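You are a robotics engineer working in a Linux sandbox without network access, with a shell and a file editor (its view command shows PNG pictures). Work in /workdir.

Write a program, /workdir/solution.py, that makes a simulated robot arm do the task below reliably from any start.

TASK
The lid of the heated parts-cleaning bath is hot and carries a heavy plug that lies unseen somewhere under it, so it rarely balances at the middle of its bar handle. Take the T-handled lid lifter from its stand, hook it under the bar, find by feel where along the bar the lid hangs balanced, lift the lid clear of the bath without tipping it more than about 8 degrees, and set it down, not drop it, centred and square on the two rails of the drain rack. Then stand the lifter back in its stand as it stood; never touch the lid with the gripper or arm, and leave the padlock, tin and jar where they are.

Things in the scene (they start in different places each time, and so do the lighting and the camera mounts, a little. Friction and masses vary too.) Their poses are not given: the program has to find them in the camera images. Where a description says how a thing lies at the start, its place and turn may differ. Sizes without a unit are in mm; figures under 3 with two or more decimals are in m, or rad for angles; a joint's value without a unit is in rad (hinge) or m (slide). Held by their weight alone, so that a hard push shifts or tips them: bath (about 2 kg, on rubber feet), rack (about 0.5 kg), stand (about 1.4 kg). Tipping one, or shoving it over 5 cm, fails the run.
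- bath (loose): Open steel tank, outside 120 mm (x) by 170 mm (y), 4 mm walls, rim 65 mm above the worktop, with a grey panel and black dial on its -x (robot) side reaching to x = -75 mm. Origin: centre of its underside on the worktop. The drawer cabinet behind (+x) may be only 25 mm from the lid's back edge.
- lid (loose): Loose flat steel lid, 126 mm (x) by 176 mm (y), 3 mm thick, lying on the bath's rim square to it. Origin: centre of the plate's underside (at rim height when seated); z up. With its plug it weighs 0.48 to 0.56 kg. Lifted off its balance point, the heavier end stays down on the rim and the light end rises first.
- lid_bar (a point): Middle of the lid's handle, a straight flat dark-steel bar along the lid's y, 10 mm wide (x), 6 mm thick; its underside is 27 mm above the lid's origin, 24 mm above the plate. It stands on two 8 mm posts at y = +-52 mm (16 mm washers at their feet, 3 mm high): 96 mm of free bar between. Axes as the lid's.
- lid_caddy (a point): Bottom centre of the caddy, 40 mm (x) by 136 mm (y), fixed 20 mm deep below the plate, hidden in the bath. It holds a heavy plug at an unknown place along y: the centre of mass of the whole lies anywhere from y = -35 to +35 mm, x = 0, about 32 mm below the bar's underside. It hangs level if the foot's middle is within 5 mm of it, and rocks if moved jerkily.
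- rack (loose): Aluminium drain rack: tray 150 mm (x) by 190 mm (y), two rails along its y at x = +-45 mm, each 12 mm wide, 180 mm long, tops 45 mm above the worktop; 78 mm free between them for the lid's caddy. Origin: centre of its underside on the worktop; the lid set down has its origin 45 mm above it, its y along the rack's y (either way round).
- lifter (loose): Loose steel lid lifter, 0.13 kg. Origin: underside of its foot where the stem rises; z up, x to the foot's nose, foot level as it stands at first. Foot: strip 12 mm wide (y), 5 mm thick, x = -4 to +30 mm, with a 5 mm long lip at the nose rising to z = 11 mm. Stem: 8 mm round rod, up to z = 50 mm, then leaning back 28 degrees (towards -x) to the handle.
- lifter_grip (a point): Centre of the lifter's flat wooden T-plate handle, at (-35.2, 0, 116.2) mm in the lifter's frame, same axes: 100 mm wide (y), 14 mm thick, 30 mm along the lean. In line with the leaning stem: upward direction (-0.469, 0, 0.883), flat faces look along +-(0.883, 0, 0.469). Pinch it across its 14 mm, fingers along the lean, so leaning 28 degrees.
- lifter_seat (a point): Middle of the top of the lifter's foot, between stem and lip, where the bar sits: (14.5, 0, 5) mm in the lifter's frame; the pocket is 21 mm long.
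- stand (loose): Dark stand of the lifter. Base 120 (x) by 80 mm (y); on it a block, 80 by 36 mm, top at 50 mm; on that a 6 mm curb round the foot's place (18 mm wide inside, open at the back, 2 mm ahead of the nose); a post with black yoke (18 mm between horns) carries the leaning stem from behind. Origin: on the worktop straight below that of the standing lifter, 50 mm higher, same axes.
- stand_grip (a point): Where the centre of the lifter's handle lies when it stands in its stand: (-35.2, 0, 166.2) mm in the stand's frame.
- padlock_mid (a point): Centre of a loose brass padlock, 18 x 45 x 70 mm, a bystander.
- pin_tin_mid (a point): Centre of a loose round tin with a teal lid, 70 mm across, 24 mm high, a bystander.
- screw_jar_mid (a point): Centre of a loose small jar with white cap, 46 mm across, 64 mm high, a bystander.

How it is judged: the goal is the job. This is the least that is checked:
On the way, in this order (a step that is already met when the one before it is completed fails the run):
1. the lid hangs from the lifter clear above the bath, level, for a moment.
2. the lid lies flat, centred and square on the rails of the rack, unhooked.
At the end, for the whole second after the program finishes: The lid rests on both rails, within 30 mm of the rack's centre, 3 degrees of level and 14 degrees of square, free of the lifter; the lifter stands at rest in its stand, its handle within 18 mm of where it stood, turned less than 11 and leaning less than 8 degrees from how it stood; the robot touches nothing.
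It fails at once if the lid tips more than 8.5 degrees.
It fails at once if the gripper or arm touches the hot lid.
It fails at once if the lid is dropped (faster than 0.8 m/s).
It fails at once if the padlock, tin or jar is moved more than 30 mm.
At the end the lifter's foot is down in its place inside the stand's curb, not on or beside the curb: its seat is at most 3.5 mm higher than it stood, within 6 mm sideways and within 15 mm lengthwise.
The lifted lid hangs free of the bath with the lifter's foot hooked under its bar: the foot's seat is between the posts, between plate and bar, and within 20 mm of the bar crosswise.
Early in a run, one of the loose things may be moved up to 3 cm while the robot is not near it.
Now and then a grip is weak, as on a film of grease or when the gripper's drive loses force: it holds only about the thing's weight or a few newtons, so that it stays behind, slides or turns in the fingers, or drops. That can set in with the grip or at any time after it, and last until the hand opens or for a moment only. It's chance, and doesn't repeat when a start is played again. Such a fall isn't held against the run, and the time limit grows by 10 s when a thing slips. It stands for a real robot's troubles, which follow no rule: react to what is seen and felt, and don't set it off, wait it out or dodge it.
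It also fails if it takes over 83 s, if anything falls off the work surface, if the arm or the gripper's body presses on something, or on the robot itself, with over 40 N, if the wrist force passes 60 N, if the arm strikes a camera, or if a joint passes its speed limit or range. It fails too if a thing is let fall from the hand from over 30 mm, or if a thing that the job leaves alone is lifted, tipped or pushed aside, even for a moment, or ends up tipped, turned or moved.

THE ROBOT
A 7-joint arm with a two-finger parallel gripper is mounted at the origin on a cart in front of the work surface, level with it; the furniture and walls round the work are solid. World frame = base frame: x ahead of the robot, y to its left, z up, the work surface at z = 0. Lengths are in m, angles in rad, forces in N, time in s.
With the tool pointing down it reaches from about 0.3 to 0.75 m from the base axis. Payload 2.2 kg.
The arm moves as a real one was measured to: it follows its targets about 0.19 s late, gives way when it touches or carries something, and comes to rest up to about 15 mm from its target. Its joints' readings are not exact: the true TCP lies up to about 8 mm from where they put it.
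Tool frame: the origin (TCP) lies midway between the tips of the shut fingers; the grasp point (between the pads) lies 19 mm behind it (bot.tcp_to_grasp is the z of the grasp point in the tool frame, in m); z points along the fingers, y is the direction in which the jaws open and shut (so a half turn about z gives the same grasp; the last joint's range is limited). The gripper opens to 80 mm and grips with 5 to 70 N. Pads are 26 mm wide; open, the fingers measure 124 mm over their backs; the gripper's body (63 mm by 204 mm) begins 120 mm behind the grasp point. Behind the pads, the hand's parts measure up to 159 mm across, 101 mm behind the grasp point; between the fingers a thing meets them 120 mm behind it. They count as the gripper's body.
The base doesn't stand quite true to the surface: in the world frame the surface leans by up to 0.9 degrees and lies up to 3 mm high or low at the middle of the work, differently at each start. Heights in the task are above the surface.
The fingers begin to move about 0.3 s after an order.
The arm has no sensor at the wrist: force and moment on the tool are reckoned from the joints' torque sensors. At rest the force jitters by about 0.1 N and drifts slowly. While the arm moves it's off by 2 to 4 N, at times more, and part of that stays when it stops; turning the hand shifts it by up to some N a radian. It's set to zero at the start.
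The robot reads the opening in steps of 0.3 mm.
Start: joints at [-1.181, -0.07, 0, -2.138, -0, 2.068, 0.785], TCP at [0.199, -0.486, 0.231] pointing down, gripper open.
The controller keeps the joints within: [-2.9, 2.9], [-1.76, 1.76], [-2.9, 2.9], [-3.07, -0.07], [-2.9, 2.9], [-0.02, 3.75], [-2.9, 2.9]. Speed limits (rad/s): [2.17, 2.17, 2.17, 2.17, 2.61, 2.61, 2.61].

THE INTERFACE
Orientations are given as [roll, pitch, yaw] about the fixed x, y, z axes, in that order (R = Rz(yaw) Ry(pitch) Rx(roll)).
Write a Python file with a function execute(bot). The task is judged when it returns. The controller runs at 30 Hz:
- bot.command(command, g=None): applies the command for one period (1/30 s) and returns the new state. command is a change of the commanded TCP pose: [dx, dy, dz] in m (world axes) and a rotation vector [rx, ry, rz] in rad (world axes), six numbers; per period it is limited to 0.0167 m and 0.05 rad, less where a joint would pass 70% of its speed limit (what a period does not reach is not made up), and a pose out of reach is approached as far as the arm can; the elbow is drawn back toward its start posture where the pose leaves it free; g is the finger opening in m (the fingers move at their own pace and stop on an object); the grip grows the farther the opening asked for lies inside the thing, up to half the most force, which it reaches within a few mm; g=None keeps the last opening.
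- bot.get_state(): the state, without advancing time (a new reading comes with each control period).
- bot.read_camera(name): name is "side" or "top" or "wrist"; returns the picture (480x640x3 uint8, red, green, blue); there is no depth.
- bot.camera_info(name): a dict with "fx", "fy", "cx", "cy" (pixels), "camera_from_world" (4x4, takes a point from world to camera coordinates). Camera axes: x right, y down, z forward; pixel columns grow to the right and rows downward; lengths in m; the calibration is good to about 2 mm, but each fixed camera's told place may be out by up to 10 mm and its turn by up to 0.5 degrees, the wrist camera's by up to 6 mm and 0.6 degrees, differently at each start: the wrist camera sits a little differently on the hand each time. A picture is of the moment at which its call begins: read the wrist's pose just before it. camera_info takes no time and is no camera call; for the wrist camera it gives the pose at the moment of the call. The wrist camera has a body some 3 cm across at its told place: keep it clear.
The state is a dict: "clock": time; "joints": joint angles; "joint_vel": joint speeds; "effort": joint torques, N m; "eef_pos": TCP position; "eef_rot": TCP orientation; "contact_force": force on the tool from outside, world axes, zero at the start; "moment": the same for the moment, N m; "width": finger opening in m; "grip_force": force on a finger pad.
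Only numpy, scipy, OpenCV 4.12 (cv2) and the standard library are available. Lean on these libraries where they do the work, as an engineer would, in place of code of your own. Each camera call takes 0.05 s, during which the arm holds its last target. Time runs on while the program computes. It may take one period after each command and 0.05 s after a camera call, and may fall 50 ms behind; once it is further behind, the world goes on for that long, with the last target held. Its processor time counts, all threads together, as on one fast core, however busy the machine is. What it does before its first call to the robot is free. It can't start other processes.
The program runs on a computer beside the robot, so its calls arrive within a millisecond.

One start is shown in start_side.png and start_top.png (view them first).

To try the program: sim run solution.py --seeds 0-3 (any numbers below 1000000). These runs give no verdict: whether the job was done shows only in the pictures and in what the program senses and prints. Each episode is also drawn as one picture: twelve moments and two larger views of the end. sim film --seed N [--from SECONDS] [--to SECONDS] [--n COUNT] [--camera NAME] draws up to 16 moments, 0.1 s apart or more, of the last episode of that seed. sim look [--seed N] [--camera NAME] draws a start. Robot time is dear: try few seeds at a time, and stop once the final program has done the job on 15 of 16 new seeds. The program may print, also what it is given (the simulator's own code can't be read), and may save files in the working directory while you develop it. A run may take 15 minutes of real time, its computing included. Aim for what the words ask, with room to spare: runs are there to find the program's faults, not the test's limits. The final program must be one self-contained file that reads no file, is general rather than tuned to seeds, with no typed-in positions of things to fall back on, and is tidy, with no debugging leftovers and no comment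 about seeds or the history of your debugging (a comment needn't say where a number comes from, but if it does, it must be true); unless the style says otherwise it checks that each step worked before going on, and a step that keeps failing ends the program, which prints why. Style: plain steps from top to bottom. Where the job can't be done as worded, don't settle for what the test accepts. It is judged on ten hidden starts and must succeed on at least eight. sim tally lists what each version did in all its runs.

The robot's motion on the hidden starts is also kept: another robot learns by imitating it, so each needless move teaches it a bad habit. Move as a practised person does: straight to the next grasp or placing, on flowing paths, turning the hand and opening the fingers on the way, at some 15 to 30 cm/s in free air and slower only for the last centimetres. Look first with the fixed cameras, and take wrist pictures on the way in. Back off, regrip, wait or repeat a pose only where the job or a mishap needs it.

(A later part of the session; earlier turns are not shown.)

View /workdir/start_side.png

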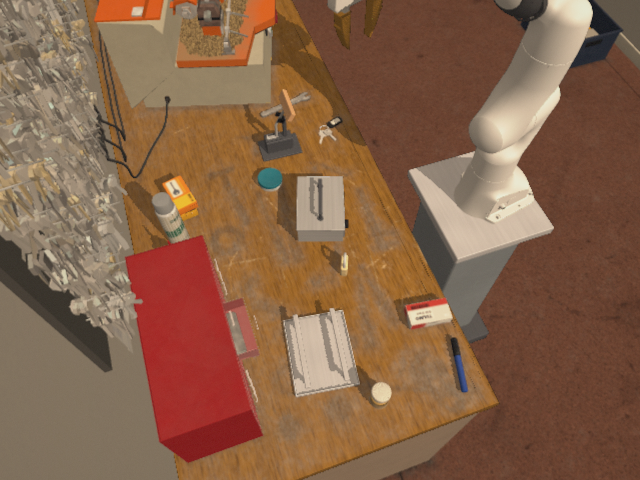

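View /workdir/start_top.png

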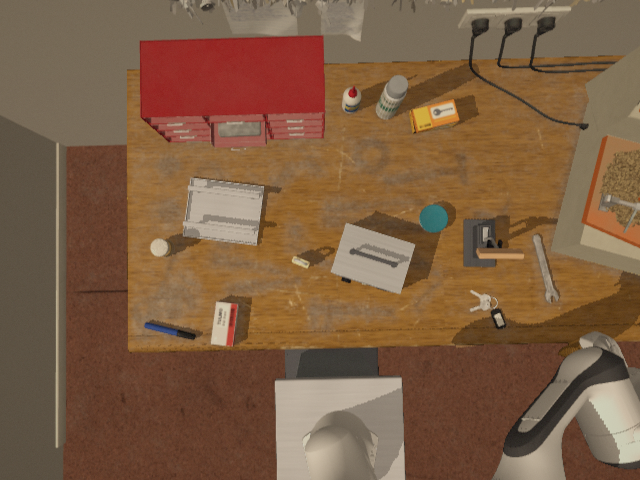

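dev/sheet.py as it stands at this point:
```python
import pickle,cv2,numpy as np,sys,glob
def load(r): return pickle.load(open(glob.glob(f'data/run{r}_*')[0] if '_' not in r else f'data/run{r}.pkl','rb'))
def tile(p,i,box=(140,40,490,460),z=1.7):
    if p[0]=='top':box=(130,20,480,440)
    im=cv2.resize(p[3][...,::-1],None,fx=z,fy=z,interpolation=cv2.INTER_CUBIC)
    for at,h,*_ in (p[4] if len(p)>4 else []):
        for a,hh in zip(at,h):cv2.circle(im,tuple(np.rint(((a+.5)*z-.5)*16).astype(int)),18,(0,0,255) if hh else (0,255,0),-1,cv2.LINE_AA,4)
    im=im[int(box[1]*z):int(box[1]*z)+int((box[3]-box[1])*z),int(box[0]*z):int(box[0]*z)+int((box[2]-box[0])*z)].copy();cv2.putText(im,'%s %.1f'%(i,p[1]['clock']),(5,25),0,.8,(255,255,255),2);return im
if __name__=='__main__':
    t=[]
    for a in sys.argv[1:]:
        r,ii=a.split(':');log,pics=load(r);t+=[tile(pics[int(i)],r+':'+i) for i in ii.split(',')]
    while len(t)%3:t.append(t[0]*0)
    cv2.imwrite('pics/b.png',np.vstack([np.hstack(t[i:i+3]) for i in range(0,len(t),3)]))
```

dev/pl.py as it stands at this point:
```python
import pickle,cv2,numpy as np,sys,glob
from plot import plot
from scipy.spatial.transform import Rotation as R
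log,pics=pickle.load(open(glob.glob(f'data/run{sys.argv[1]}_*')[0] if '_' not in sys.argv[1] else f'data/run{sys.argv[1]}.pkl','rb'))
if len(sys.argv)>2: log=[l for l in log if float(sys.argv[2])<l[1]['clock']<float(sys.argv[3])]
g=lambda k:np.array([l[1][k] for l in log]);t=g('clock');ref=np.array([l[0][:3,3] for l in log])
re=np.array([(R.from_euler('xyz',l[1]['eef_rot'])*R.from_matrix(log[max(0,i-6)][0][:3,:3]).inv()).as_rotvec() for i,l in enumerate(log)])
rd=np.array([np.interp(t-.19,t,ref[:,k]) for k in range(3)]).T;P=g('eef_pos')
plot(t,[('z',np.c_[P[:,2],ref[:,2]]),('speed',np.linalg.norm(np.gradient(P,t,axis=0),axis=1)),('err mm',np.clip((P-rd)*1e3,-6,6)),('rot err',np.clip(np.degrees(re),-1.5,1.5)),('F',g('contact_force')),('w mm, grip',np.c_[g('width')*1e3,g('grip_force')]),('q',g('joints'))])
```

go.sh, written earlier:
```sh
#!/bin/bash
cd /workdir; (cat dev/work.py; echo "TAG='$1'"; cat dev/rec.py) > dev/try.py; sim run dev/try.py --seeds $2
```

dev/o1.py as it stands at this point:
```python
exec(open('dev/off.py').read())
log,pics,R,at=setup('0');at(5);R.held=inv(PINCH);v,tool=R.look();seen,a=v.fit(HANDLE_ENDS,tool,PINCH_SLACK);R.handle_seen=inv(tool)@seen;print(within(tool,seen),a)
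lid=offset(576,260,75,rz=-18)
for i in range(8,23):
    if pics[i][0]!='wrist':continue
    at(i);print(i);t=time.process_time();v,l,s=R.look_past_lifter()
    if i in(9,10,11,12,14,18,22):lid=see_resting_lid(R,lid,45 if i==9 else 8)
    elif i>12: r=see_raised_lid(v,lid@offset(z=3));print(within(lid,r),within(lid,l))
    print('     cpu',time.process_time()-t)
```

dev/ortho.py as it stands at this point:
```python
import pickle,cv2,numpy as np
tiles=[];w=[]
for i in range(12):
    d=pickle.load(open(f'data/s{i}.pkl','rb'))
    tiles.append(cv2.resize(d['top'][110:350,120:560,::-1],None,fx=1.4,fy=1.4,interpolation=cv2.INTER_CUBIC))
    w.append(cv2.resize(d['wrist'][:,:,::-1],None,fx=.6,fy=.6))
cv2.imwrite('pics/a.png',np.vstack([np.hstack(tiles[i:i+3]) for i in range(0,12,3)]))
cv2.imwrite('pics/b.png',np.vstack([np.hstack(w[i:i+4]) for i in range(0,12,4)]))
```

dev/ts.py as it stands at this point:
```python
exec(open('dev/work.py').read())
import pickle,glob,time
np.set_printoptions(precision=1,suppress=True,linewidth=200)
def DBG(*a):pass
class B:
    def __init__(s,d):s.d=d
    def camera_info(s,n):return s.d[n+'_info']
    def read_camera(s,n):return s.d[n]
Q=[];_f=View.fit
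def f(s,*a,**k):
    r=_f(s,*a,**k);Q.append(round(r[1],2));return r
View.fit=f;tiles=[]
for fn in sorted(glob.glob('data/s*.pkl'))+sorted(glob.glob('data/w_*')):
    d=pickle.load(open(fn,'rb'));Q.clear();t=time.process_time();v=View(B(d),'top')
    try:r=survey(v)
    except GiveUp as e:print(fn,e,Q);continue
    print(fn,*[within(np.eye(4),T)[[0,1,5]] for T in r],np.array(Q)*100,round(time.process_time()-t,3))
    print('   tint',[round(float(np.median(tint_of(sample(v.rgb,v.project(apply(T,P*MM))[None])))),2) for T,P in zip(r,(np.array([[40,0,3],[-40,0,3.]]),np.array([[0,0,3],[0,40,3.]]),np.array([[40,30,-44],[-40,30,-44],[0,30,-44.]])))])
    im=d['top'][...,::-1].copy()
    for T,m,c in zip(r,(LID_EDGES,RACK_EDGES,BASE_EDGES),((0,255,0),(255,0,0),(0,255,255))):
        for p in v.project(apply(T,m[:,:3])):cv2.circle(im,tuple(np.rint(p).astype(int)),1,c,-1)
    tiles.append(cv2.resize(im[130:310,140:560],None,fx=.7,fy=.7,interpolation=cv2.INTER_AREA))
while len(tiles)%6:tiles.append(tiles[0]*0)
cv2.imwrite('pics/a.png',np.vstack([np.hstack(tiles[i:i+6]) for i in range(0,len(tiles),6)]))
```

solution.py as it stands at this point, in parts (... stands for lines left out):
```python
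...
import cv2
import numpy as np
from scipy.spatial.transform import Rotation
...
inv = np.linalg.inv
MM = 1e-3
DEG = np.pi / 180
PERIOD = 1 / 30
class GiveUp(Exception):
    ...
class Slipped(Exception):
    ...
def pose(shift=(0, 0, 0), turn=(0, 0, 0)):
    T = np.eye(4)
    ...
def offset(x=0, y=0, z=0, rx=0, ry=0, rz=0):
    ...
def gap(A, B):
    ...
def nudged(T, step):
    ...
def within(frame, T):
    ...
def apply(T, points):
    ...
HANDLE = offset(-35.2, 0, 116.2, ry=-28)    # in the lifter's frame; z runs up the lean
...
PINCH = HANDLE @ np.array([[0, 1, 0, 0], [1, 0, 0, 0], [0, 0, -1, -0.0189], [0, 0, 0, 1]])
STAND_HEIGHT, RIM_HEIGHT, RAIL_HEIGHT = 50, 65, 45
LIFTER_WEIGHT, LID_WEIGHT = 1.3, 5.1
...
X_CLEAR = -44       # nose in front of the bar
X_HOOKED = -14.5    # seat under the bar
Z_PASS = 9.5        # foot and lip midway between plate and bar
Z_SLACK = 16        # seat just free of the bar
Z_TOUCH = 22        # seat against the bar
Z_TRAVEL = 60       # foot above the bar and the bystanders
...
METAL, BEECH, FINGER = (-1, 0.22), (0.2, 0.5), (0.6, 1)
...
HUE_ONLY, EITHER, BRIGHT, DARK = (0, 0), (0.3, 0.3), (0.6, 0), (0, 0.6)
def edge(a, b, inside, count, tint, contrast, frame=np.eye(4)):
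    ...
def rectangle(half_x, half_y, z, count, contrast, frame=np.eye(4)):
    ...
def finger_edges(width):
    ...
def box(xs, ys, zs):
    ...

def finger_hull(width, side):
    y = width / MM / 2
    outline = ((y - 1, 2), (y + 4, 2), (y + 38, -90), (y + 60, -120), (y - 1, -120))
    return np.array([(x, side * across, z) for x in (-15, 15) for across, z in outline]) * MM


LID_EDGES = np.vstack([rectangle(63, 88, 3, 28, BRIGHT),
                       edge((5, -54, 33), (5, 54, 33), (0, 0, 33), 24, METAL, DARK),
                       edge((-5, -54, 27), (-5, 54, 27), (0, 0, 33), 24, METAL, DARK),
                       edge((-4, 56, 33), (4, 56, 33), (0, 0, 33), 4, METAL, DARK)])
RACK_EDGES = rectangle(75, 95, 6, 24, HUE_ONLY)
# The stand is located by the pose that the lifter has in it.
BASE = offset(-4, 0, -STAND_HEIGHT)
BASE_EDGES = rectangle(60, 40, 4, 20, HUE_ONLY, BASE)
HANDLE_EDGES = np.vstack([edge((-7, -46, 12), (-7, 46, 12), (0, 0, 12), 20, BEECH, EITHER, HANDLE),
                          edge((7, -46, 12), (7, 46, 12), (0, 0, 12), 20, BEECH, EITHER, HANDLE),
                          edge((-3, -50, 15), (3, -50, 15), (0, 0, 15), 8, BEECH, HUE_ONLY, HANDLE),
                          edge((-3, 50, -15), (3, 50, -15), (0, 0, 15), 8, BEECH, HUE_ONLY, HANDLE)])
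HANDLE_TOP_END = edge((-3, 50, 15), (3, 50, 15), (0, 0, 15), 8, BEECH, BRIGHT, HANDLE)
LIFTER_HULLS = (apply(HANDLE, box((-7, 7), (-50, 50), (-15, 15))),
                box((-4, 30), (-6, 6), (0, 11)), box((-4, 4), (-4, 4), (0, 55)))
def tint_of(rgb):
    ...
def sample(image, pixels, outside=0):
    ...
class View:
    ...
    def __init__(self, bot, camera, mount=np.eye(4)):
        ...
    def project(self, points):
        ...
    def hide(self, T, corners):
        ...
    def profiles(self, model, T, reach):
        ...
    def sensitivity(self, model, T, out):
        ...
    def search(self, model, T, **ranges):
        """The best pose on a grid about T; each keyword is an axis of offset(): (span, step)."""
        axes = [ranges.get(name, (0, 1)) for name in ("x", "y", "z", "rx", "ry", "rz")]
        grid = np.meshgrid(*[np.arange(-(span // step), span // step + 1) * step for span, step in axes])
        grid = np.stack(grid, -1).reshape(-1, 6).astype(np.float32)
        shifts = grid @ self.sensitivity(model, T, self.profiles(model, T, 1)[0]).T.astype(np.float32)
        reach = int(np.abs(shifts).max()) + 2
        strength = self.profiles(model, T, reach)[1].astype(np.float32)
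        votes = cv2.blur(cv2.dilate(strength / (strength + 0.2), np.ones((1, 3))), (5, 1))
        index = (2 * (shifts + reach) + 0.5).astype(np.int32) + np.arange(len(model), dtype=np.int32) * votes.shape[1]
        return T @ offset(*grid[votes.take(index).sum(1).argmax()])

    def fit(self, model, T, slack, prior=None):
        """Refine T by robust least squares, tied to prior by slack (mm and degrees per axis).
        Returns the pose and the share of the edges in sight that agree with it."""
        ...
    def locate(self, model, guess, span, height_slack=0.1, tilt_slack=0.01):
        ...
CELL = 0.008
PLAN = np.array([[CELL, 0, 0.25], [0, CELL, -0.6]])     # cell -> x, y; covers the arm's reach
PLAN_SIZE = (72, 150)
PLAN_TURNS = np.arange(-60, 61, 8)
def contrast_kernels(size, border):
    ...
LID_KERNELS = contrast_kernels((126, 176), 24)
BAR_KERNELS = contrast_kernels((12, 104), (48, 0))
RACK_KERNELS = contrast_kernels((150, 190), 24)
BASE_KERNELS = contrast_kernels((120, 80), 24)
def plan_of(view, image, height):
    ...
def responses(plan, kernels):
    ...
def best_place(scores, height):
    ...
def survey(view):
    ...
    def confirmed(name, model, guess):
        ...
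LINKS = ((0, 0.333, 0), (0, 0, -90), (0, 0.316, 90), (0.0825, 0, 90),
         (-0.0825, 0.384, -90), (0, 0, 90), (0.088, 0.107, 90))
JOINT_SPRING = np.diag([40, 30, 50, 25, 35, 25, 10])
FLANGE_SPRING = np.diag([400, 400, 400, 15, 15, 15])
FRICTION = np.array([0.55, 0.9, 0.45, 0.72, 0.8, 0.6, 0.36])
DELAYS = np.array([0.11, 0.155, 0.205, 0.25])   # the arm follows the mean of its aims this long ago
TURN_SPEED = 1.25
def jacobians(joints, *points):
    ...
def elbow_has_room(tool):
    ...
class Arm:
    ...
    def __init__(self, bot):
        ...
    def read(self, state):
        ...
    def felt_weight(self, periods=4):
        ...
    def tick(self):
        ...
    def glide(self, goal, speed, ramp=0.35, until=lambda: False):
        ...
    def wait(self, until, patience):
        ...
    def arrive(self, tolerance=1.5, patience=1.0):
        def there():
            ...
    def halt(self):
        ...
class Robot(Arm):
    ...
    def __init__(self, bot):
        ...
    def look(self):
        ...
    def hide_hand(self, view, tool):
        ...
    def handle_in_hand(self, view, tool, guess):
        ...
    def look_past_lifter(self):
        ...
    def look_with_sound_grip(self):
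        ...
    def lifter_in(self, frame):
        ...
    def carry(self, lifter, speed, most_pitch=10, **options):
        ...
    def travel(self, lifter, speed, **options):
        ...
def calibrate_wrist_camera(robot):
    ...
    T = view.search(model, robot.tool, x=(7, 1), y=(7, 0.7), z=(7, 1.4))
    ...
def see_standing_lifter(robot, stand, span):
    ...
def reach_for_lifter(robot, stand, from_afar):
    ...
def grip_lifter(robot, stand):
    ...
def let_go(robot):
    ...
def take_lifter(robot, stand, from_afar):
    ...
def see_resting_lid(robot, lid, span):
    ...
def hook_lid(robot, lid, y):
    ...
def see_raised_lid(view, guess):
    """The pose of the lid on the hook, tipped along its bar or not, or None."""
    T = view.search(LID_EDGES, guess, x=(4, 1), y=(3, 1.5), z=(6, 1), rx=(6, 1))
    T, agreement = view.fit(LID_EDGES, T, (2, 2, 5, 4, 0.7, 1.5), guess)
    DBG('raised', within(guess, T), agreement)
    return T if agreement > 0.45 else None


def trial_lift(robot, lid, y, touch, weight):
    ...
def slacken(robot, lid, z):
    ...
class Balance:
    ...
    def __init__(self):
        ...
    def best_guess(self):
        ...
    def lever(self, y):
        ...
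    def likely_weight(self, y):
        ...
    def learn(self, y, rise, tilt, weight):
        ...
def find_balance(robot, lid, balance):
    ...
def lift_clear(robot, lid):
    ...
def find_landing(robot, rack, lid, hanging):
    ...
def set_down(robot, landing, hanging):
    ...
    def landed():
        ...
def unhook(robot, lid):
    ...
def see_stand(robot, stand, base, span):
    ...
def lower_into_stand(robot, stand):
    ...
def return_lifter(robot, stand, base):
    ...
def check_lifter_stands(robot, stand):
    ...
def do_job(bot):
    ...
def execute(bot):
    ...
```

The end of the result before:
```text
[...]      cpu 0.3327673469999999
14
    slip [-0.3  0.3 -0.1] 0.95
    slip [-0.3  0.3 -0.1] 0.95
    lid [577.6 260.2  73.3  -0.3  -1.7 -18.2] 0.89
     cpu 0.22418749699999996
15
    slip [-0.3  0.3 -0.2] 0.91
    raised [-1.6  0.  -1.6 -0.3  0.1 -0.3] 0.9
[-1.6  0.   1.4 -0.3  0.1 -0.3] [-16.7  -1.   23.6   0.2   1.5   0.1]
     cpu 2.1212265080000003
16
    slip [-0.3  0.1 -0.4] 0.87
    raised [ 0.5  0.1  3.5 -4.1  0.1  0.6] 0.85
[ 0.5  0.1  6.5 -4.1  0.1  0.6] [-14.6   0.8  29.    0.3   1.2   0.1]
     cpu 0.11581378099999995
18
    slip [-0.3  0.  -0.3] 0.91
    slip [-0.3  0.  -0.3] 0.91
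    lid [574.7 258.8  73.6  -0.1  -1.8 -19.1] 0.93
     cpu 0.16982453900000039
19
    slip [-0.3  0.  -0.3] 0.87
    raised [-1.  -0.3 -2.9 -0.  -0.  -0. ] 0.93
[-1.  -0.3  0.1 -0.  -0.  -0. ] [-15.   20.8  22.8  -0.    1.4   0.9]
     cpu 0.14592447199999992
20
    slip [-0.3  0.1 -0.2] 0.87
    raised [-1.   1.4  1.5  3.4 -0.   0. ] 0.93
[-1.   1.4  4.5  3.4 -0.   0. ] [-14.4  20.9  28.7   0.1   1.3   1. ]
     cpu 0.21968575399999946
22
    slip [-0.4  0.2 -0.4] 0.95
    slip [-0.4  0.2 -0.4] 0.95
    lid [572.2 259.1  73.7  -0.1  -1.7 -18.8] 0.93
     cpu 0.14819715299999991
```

```bash
cd /workdir; export OPENBLAS_NUM_THREADS=1; python3 dev/o1.py | grep cpu | tr '\n' ' '; cat > dev/o2.py <<'E'
exec(open('dev/off.py').read())
from sheet import tile
log,pics,R,at=setup('0');at(5);R.held=inv(PINCH);v,tool=R.look();seen,a=v.fit(HANDLE_ENDS,tool,PINCH_SLACK);R.handle_seen=inv(tool)@seen
lid=offset(576,260,75,rz=-18);t=[]
for i in (9,10,11,14):
    at(i);v,l,s=R.look_past_lifter()
    for m in(LID_EDGES[:112],LID_EDGES):
        T,a=v.fit(m,lid,(20,20,10,1,1,10));T,a=v.fit(m,T,(20,20,10,1,1,10),lid);print(i,within(np.eye(4),T),a)
        out,s,seen=v.profiles(LID_EDGES,T,3);k=s.argmax(1)*.5-3
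        print([np.median(k[a:b][seen[a:b]]) if seen[a:b].any() else None for a,b in((0,28),(28,56),(56,84),(84,112),(112,136),(136,160),(160,164))])
    P=v.project(apply(T,LID_EDGES[:,:3]));t.append(tile(pics[i][:4]+([(P,sample(v.hidden,P[None],255)[0])],),i,(200,95,440,295),3.6))
cv2.imwrite('pics/b.png',np.vstack([np.hstack(t[:2]),np.hstack(t[2:])]))
E
python3 dev/o2.py | grep -v slip
```

View /workdir/pics/b.png

```text
     cpu 0.0047772559999998965      cpu 0.2781441760000001      cpu 0.028559071999999963      cpu 0.029715378000000015      cpu 0.041257282000000006      cpu 0.03233244999999996      cpu 0.530832143      cpu 0.029114996999999976      cpu 0.04359024000000011      cpu 0.03305961000000002      cpu 0.035570088000000055      cpu 0.03413266800000003     mount [-3.3  1.6 -2.1  0.4 -0.  -0.4] 0.99
9 [575.2 258.9  74.1  -0.2  -0.6 -18.1] 0.9888888888888889
[np.float64(0.0), np.float64(0.0), np.float64(0.0), np.float64(0.0), np.float64(-1.0), np.float64(-1.5), np.float64(0.5)]
9 [575.4 259.   73.8  -0.6  -0.8 -18.2] 0.8029197080291971
[np.float64(0.0), np.float64(0.0), np.float64(0.0), np.float64(0.0), np.float64(-1.0), np.float64(-1.5), np.float64(0.0)]
10 [575.9 260.7  76.6   0.3  -0.1 -18.1] 0.9402985074626866
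[np.float64(0.0), np.float64(0.0), np.float64(0.0), None, np.float64(-2.0), np.float64(-1.0), np.float64(2.0)]
10 [578.1 260.   72.2  -0.1  -1.7 -18.2] 0.9101123595505618
[np.float64(0.0), np.float64(0.0), np.float64(0.0), None, np.float64(0.0), np.float64(-3.0), np.float64(0.75)]
11 [575.8 260.9  76.8   0.4  -0.1 -18. ] 0.8571428571428571
[np.float64(0.0), np.float64(0.0), np.float64(0.0), None, np.float64(-2.0), np.float64(-1.5), np.float64(1.5)]
11 [577.9 260.5  72.7  -0.1  -1.6 -18.2] 0.851063829787234
[np.float64(0.0), np.float64(0.0), np.float64(0.0), None, np.float64(0.0), np.float64(-3.0), np.float64(0.5)]
14 [576.1 260.4  76.9   0.4  -0.1 -18.1] 0.9142857142857143
[np.float64(0.0), np.float64(0.0), np.float64(0.0), None, np.float64(-2.0), np.float64(-0.75), np.float64(1.75)]
14 [577.5 260.2  73.5  -0.4  -1.6 -18.2] 0.8902439024390244
[np.float64(0.0), np.float64(0.0), np.float64(0.0), None, np.float64(0.0), np.float64(-3.0), np.float64(0.5)]
```

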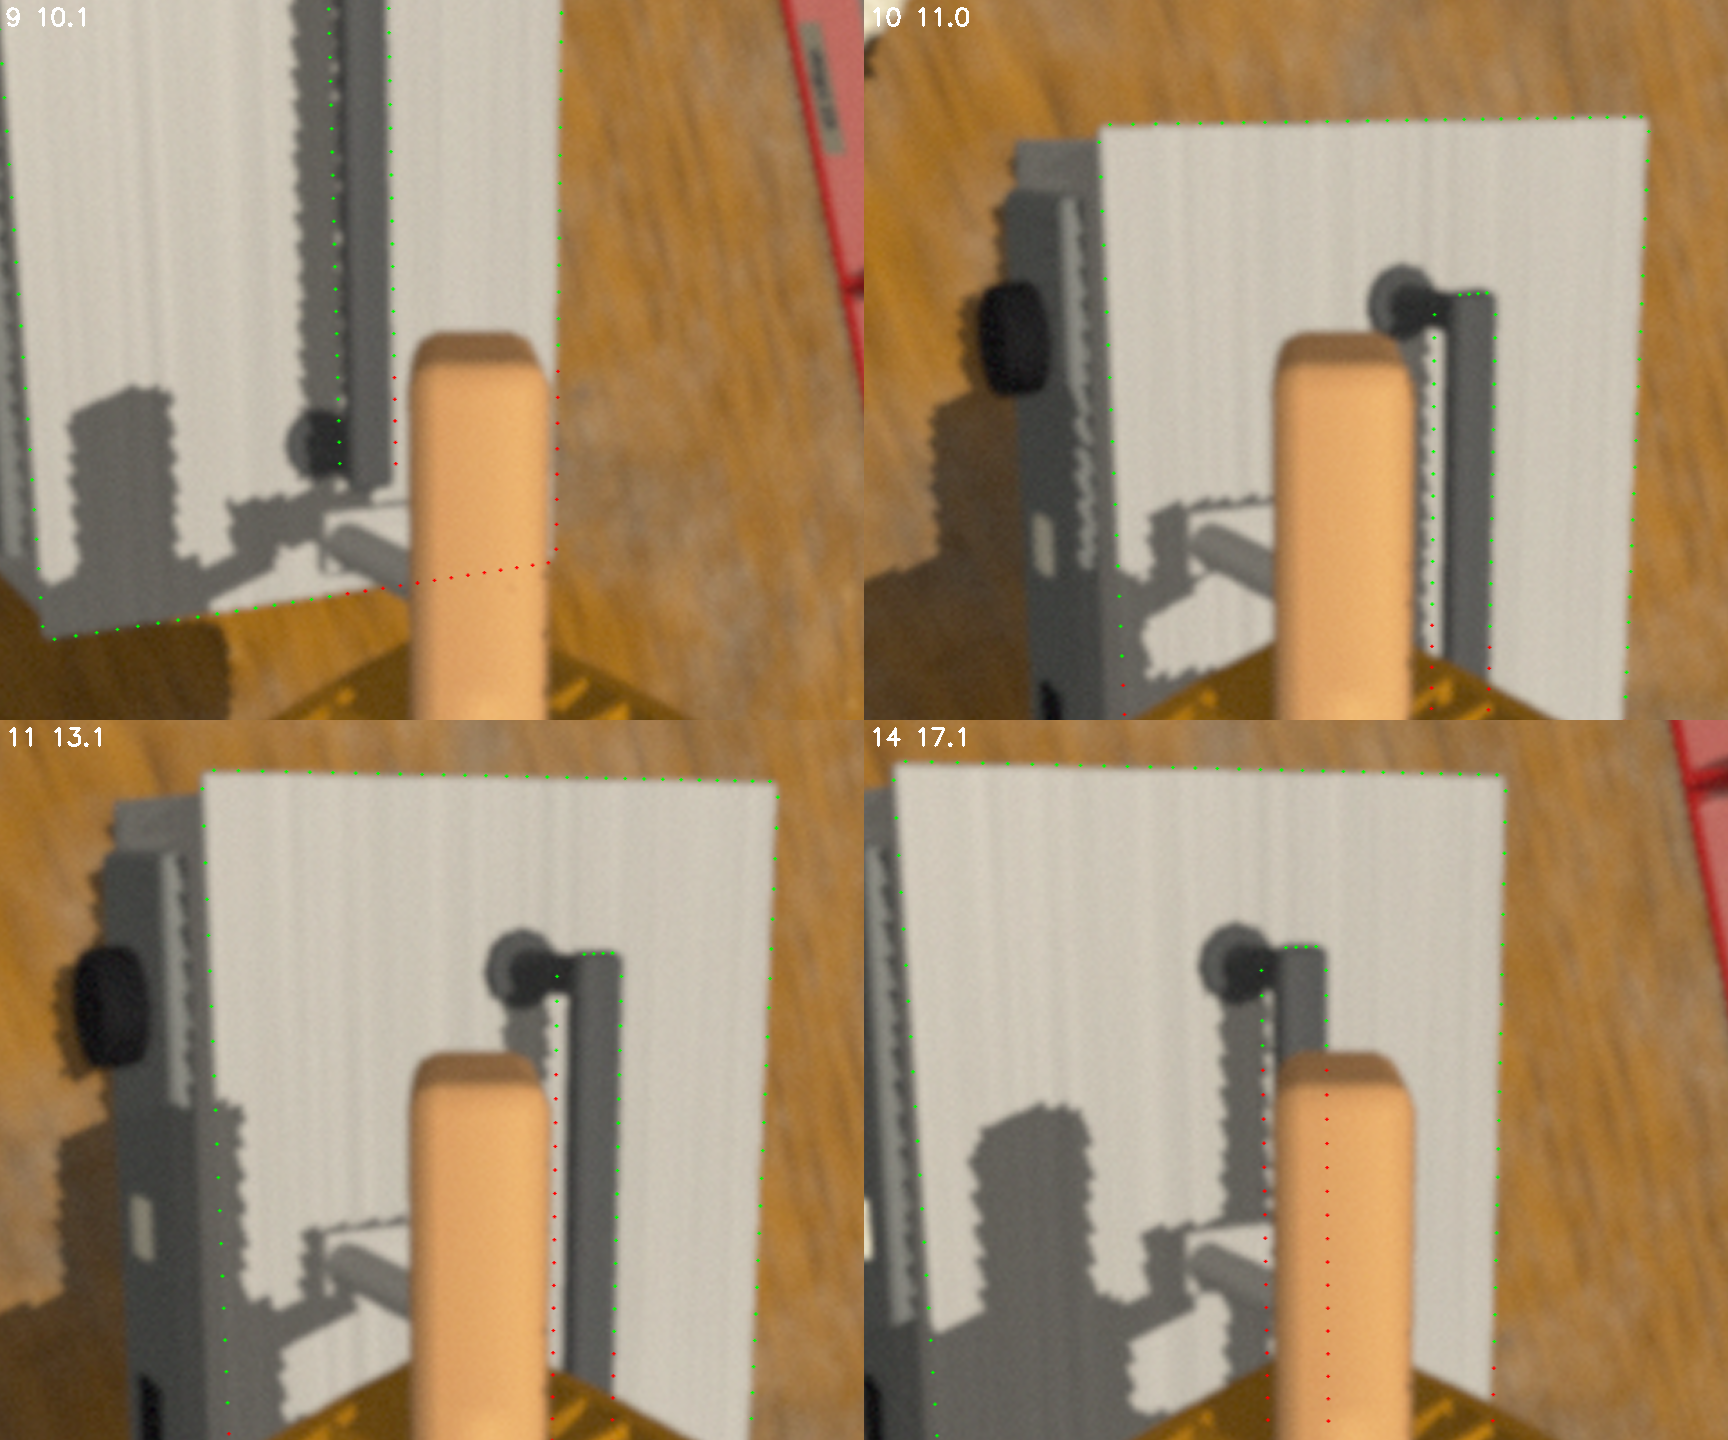

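```bash
cd /workdir; export OPENBLAS_NUM_THREADS=1; cat > dev/o3.py <<'E'
exec(open('dev/off.py').read())
log,pics,R,at=setup('0')
im=pics[10][3].astype(float)
print(im[200:206,355:382].mean((0,2)).round())
print(im[165:168,295:312].mean((0,2)).round())
im=pics[11][3].astype(float)
print(im[130:133,248:266].mean((0,2)).round());print(im[130:133,406:422].mean((0,2)).round())
print(im[102:118,330:333].mean((1,2)).round())
cv2.imwrite('pics/b.png',np.hstack([cv2.resize((255*(pics[10][3][150:230,330:400,::-1]/255)**.6).astype(np.uint8),None,fx=11,fy=11,interpolation=0),cv2.resize(pics[11][3][100:180,220:290,::-1],None,fx=11,fy=11,interpolation=0)]))
E
python3 dev/o3.py
```

View /workdir/pics/b.png

```text
    mount [-3.3  1.6 -2.1  0.4 -0.  -0.4] 0.99
[116. 143. 171. 186. 181. 152. 106.  71.  68.  76.  85.  91.  92.  94.  91.  91.  90.  90.  94. 117. 151. 179. 189. 192. 192. 192. 190.]
[194. 194. 195. 198. 198. 196. 195. 193. 192. 190. 191. 194. 195. 194. 192. 191. 191.]
[101.  97.  91.  91.  92.  94.  95. 103. 125. 158. 185. 195. 195. 195. 194. 194. 195. 195.]
[193. 196. 198. 195. 194. 192. 192. 183. 162. 136. 121. 119. 117. 114. 115. 115.]
[125. 127. 127. 127. 127. 127. 127. 133. 153. 178. 192. 195. 195. 195. 195. 195.]
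```

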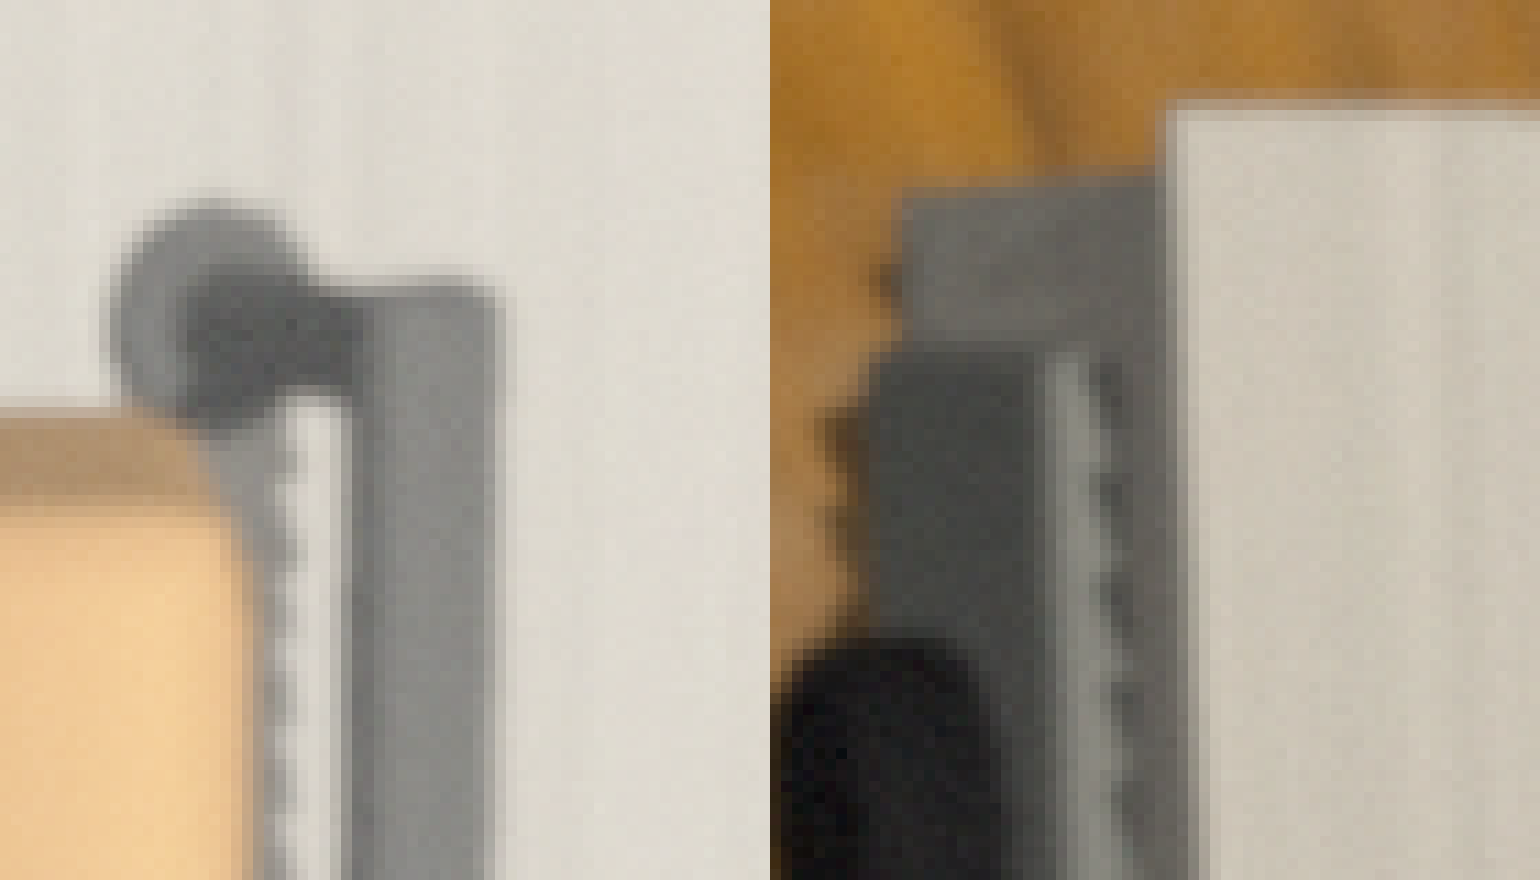

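```bash
cd /workdir; cat > dev/ed.py <<'E'
s=open('/workdir/dev/work.py').read()
def rep(a,b,n=1):
    global s
    assert s.count(a)==n,(s.count(a),a)
    s=s.replace(a,b)
def between(a,b,new):
    global s
    i=s.index(a);j=s.index(b,i);s=s[:i]+new+s[j:]
def save(): open('/workdir/dev/work.py','w').write(s)
E
python3 - <<'E'
exec(open('dev/ed.py').read())
between("LID_EDGES =","RACK_EDGES",'''# The plate, and the outline of the bar, whose long edges are rounded.
LID_EDGES = np.vstack([rectangle(63, 88, 3, 28, HUE_OR_BRIGHT),
                       edge((4.8, -54, 31.9), (4.8, 54, 31.9), (0, 0, 30), 24, METAL, DARK),
                       edge((-4.8, -46, 28.1), (-4.8, 46, 28.1), (0, 0, 30), 16, METAL, DARK)])
''')
between("        grid = np.stack(grid","    def fit(",'''        grid = np.stack(grid, -1).reshape(-1, 6)
        model = model[::1 + len(model) // 64]
        J = self.sensitivity(model, T, self.profiles(model, T, 1)[0])
        reach = int((np.abs(J) @ grid.max(0)).max()) + 2
        strength = self.profiles(model, T, reach)[1].astype(np.float32)
        votes = cv2.blur(cv2.dilate(strength / (strength + 0.2), np.ones((1, 3))), (5, 1))
        places = np.arange(-reach, reach + 0.1, 0.5)
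        score = sum(row[np.rint(2 * (np.einsum("ij,j", grid, j) - places[0])).astype(int)] for row, j in zip(votes, J))
        return T @ offset(*grid[score.argmax()])

''')
rep("        places = np.arange(-reach, reach + 0.1, 0.5)\n","")
rep("- places[0]))","+ reach))")
rep("x=(4, 1), y=(3, 1.5), z=(6, 1), rx=(6, 1)","x=(4.5, 1.5), y=(3, 1.5), z=(6, 1.5), rx=(6, 1.5)")
save()
E
python3 dev/o1.py | grep -v slip; python3 dev/o2.py | grep -v slip | sed 's/np.float64//g'; python3 dev/ts.py | grep -v tint | awk '{print $NF}' | tr '\n' ' '
```

```text
    mount [-3.3  1.6 -2.1  0.4 -0.  -0.4] 0.99
[ 1.2  0.   0.4  0.  -0.8 -0. ] 0.9583333333333334
8
     cpu 0.006456833999999967
9
    lid [575.2 258.9  74.1  -0.1  -0.6 -18.1] 0.98
     cpu 0.034695047000000034
10
    lid [576.7 260.5  75.1   0.2  -0.6 -18.1] 0.93
     cpu 0.023159329000000062
11
    lid [576.5 260.7  75.4   0.3  -0.7 -18.1] 0.89
     cpu 0.02298188599999995
12
    lid [576.6 260.3  75.3   0.3  -0.7 -18.1] 0.93
     cpu 0.034910160999999995
14
    lid [576.7 260.3  75.4   0.3  -0.8 -18.1] 0.91
     cpu 0.0265362950000001
15
    raised [-1.6  0.1 -1.8 -0.3  0.1 -0.3] 0.93
[-1.6  0.1  1.2 -0.3  0.1 -0.3] [-16.3  -0.7  21.1  -0.2   0.4  -0. ]
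     cpu 0.02447212100000007
16
    raised [ 0.5  0.2  3.3 -4.1  0.1  0.5] 0.92
[ 0.5  0.2  6.3 -4.1  0.1  0.5] [-14.2   1.2  26.5  -0.1   0.2   0. ]
     cpu 0.021192700999999925
18
    lid [573.8 259.2  75.8   0.2  -0.7 -19.1] 1.0
     cpu 0.039182159000000105
19
    raised [-1.  -0.2 -2.8 -0.2  0.  -0. ] 1.0
[-1.  -0.2  0.2 -0.2  0.  -0. ] [-14.5  20.8  20.2  -0.2   0.4   1. ]
     cpu 0.023131400999999885
20
    raised [-1.   1.4  1.4  3.1 -0.1  0.1] 1.0
[-1.   1.4  4.4  3.1 -0.1  0.1] [-14.   20.9  26.2  -0.    0.2   1. ]
     cpu 0.023603790000000124
22
    lid [571.2 259.5  76.7   0.2  -0.4 -18.8] 1.0
     cpu 0.026488980999999967
    mount [-3.3  1.6 -2.1  0.4 -0.  -0.4] 0.99
9 [575.2 258.9  74.1  -0.2  -0.6 -18.1] 0.9888888888888889
[(0.0), (0.0), (0.0), (0.0), (0.0), (-0.5), None]
9 [575.3 258.9  74.   -0.2  -0.6 -18.1] 0.968
[(0.0), (0.0), (0.0), (0.0), (0.0), (-0.5), None]
10 [575.9 260.7  76.6   0.3  -0.1 -18.1] 0.9402985074626866
[(0.0), (0.0), (0.0), None, (-0.5), (0.0), None]
10 [576.6 260.5  75.2   0.3  -0.6 -18.1] 0.945054945054945
[(0.0), (0.0), (0.0), None, (0.0), (-0.5), None]
11 [575.8 260.9  76.8   0.4  -0.1 -18. ] 0.8571428571428571
[(0.0), (0.0), (0.0), None, (-0.5), (0.0), None]
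11 [576.5 260.7  75.4   0.3  -0.7 -18.1] 0.8863636363636364
[(0.0), (0.0), (0.0), None, (0.0), (-0.75), None]
14 [576.1 260.4  76.9   0.4  -0.1 -18.1] 0.9142857142857143
[(0.0), (0.0), (0.0), None, (-1.0), (-0.5), None]
14 [576.6 260.3  75.5   0.2  -0.7 -18.1] 0.9066666666666666
[(0.0), (0.0), (0.0), None, (0.0), (-1.0), None]
0.358 0.319 0.313 0.324 0.314 0.304 0.3 0.344 0.306 0.313 0.298 0.29 0.292 0.3 0.288 0.299 0.296 0.309 0.309 0.325 0.309 0.31 0.352 0.356 0.323 0.291 0.312 0.286 0.289 0.311 0.316 0.33 0.301 0.312 0.294 0.287 0.305 0.311 0.313 0.324 0.303 0.313 0.318 0.321 0.286 0.317 0.294 0.329 0.294 0.355 0.292 0.287 0.299
```

```bash
cd /workdir; dev/go.sh 2 0; python3 dev/pl.py 2
```

View /workdir/pics/a.png

```text
seed 0: ran (26.74 s, 0.53 s of it while the program computed)
  peaks (forces smoothed over 0.04 s; joint_speed as a share of its limit): {'wrist_N': 6.91, 'joint_speed': 0.53}
  printed:
    0.5 p0 survey [579.  257.6  65.    0.   -0.  -19.4] [582.  -95.1   0.   -0.   -0.    6.1] [ 576.8 -307.6   50.     0.     0.    -3.9]
    0.5 p1 mount [-3.2  1.6 -2.2  0.5  0.2 -0.2] 0.96
    3.0 p2 standing [ 579.2 -311.9   51.     0.     0.    -1.9] 0.91 [-1.7 -2.2  2.8 -0.  -0.  -0.7] 1.0
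    3.5 p3 standing [ 579.7 -311.3   50.9    0.     0.    -2.1] 0.95 [-1.5 -1.9  3.2 -0.  -0.  -0.6] 0.96
    4.3 p4 standing [ 579.4 -310.3   51.8    0.     0.    -2.1] 0.91 [-0.9 -1.7  3.1  0.  -0.  -0.6] 0.92
    5.1 p5 grip [ 0.9 -1.1 -0.5  0.1 -0.   0. ] [ 0.5  0.   0.2  0.  -1.  -0. ] 0.96
    5.6 p6 slip [-0.1  0.1 -0.1] 1.2
    8.2 p7 slip [-0.3  0.7 -0.2] 1.2
    8.2 p7 lid [574.8 257.8  73.1  -0.2  -0.8 -17.9] 0.98
    8.5 p8 slip [-0.2  0.6 -0.1] 1.2
    8.5 p8 lid [575.7 258.7  74.2  -0.2  -0.7 -18. ] 0.83
    9.2 p9 slip [-0.5  0.4 -0.5] 1.2
    9.2 p9 lid [576.1 259.9  74.4  -0.1  -0.7 -18. ] 0.89
    10.2 p10 slip [-0.2  0.  -0.2] 0.99
    10.2 p10 lid [576.6 259.4  74.6  -0.1  -0.9 -18. ] 0.92
    10.2 p10 hooked [-18.    0.5   8.6   0.1   0.3  -0. ]
    11.6 p11 slip [-0.4 -0.7 -0.6] 0.91
    11.6 p11 raised [-1.2 -0.3  2.4 -3.  -0.1 -0.4] 0.9
    11.6 p11 trial [-14.5   1.   25.9   0.1   0.    0. ] 5.38 -2.96 6.62
    at y = +0 mm: 6.6 N, tilt -3.0 degrees, low end up 1.0 mm
    12.5 p12 slip [-0.4  0.5 -0.4] 1.03
    12.5 p12 lid [574.3 259.7  75.6  -0.1  -0.8 -18.9] 0.99
    14.6 p13 slip [-0.4 -0.  -0.5] 0.95
    14.6 p13 raised [-3.3 -0.2  2.5 -0.5  1.2  0. ] 1.0
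    14.6 p13 trial [-14.3  17.   24.4   0.   -0.   -0. ] 5.35 -0.48 5.3
    at y = +17 mm: 5.3 N, tilt -0.5 degrees, low end up 4.8 mm
    15.6 p14 slip [-0.4  0.9 -0.2] 1.2
    15.6 p14 raised [-2.7 -0.2  2.2 -0.6  1.1  0.1] 0.88
    15.7 p15 landing [-1.1  2.8 -0. ] 0.88 [ 584.7 -112.2    0.    -0.    -0.     6.2] 0.81
    19.5 p15 landed [ 3.9 -0.2 -3.7 -0.  -0.6  0. ]
    19.9 p16 slip [-0.3  0.3 -0.2] 1.2
    19.9 p16 unhook [-1.7  3.  -0.7  0.7  0.   1.3] 0.8
    20.8 p17 slip [-0.1 -0.1 -0.1] 1.2
    20.8 p17 unhooked [ 0.2 -0.8 -1.4 -0.2 -0.9 -0.5] 0.85
    22.5 p18 slip [-0.1 -0.  -0.1] 0.87
    22.5 p18 stand [ 0.  -1.8 -0.6 -0.   0.  -0. ] 0.88
    22.9 p19 slip [-0.1  0.2 -0.1] 1.12
    22.9 p19 stand [ 0.   0.9  0.1  0.  -0.   0. ] 0.9
    24.0 p19 seat [ 0.8 -0.6  1.  -0.1 -0.1 -0. ] -0.81
    25.3 p20 standing [ 579.3 -313.    50.5    0.    -0.    -1.9] 0.95 [-1.4 -0.1  3.5  0.  -0.  -0.8] 0.98
    25.3 p20 final [-0.4 -1.9 -0.7  0.1 -0.   0.2]
    done: the lid is on the rack and the lifter in its stand
    saved /workdir/data/run2_8520.pkl t=25.4 q4min -2.72
seed 0 drawn, picture: /workdir/pics/film_16_0.png
1 run
```

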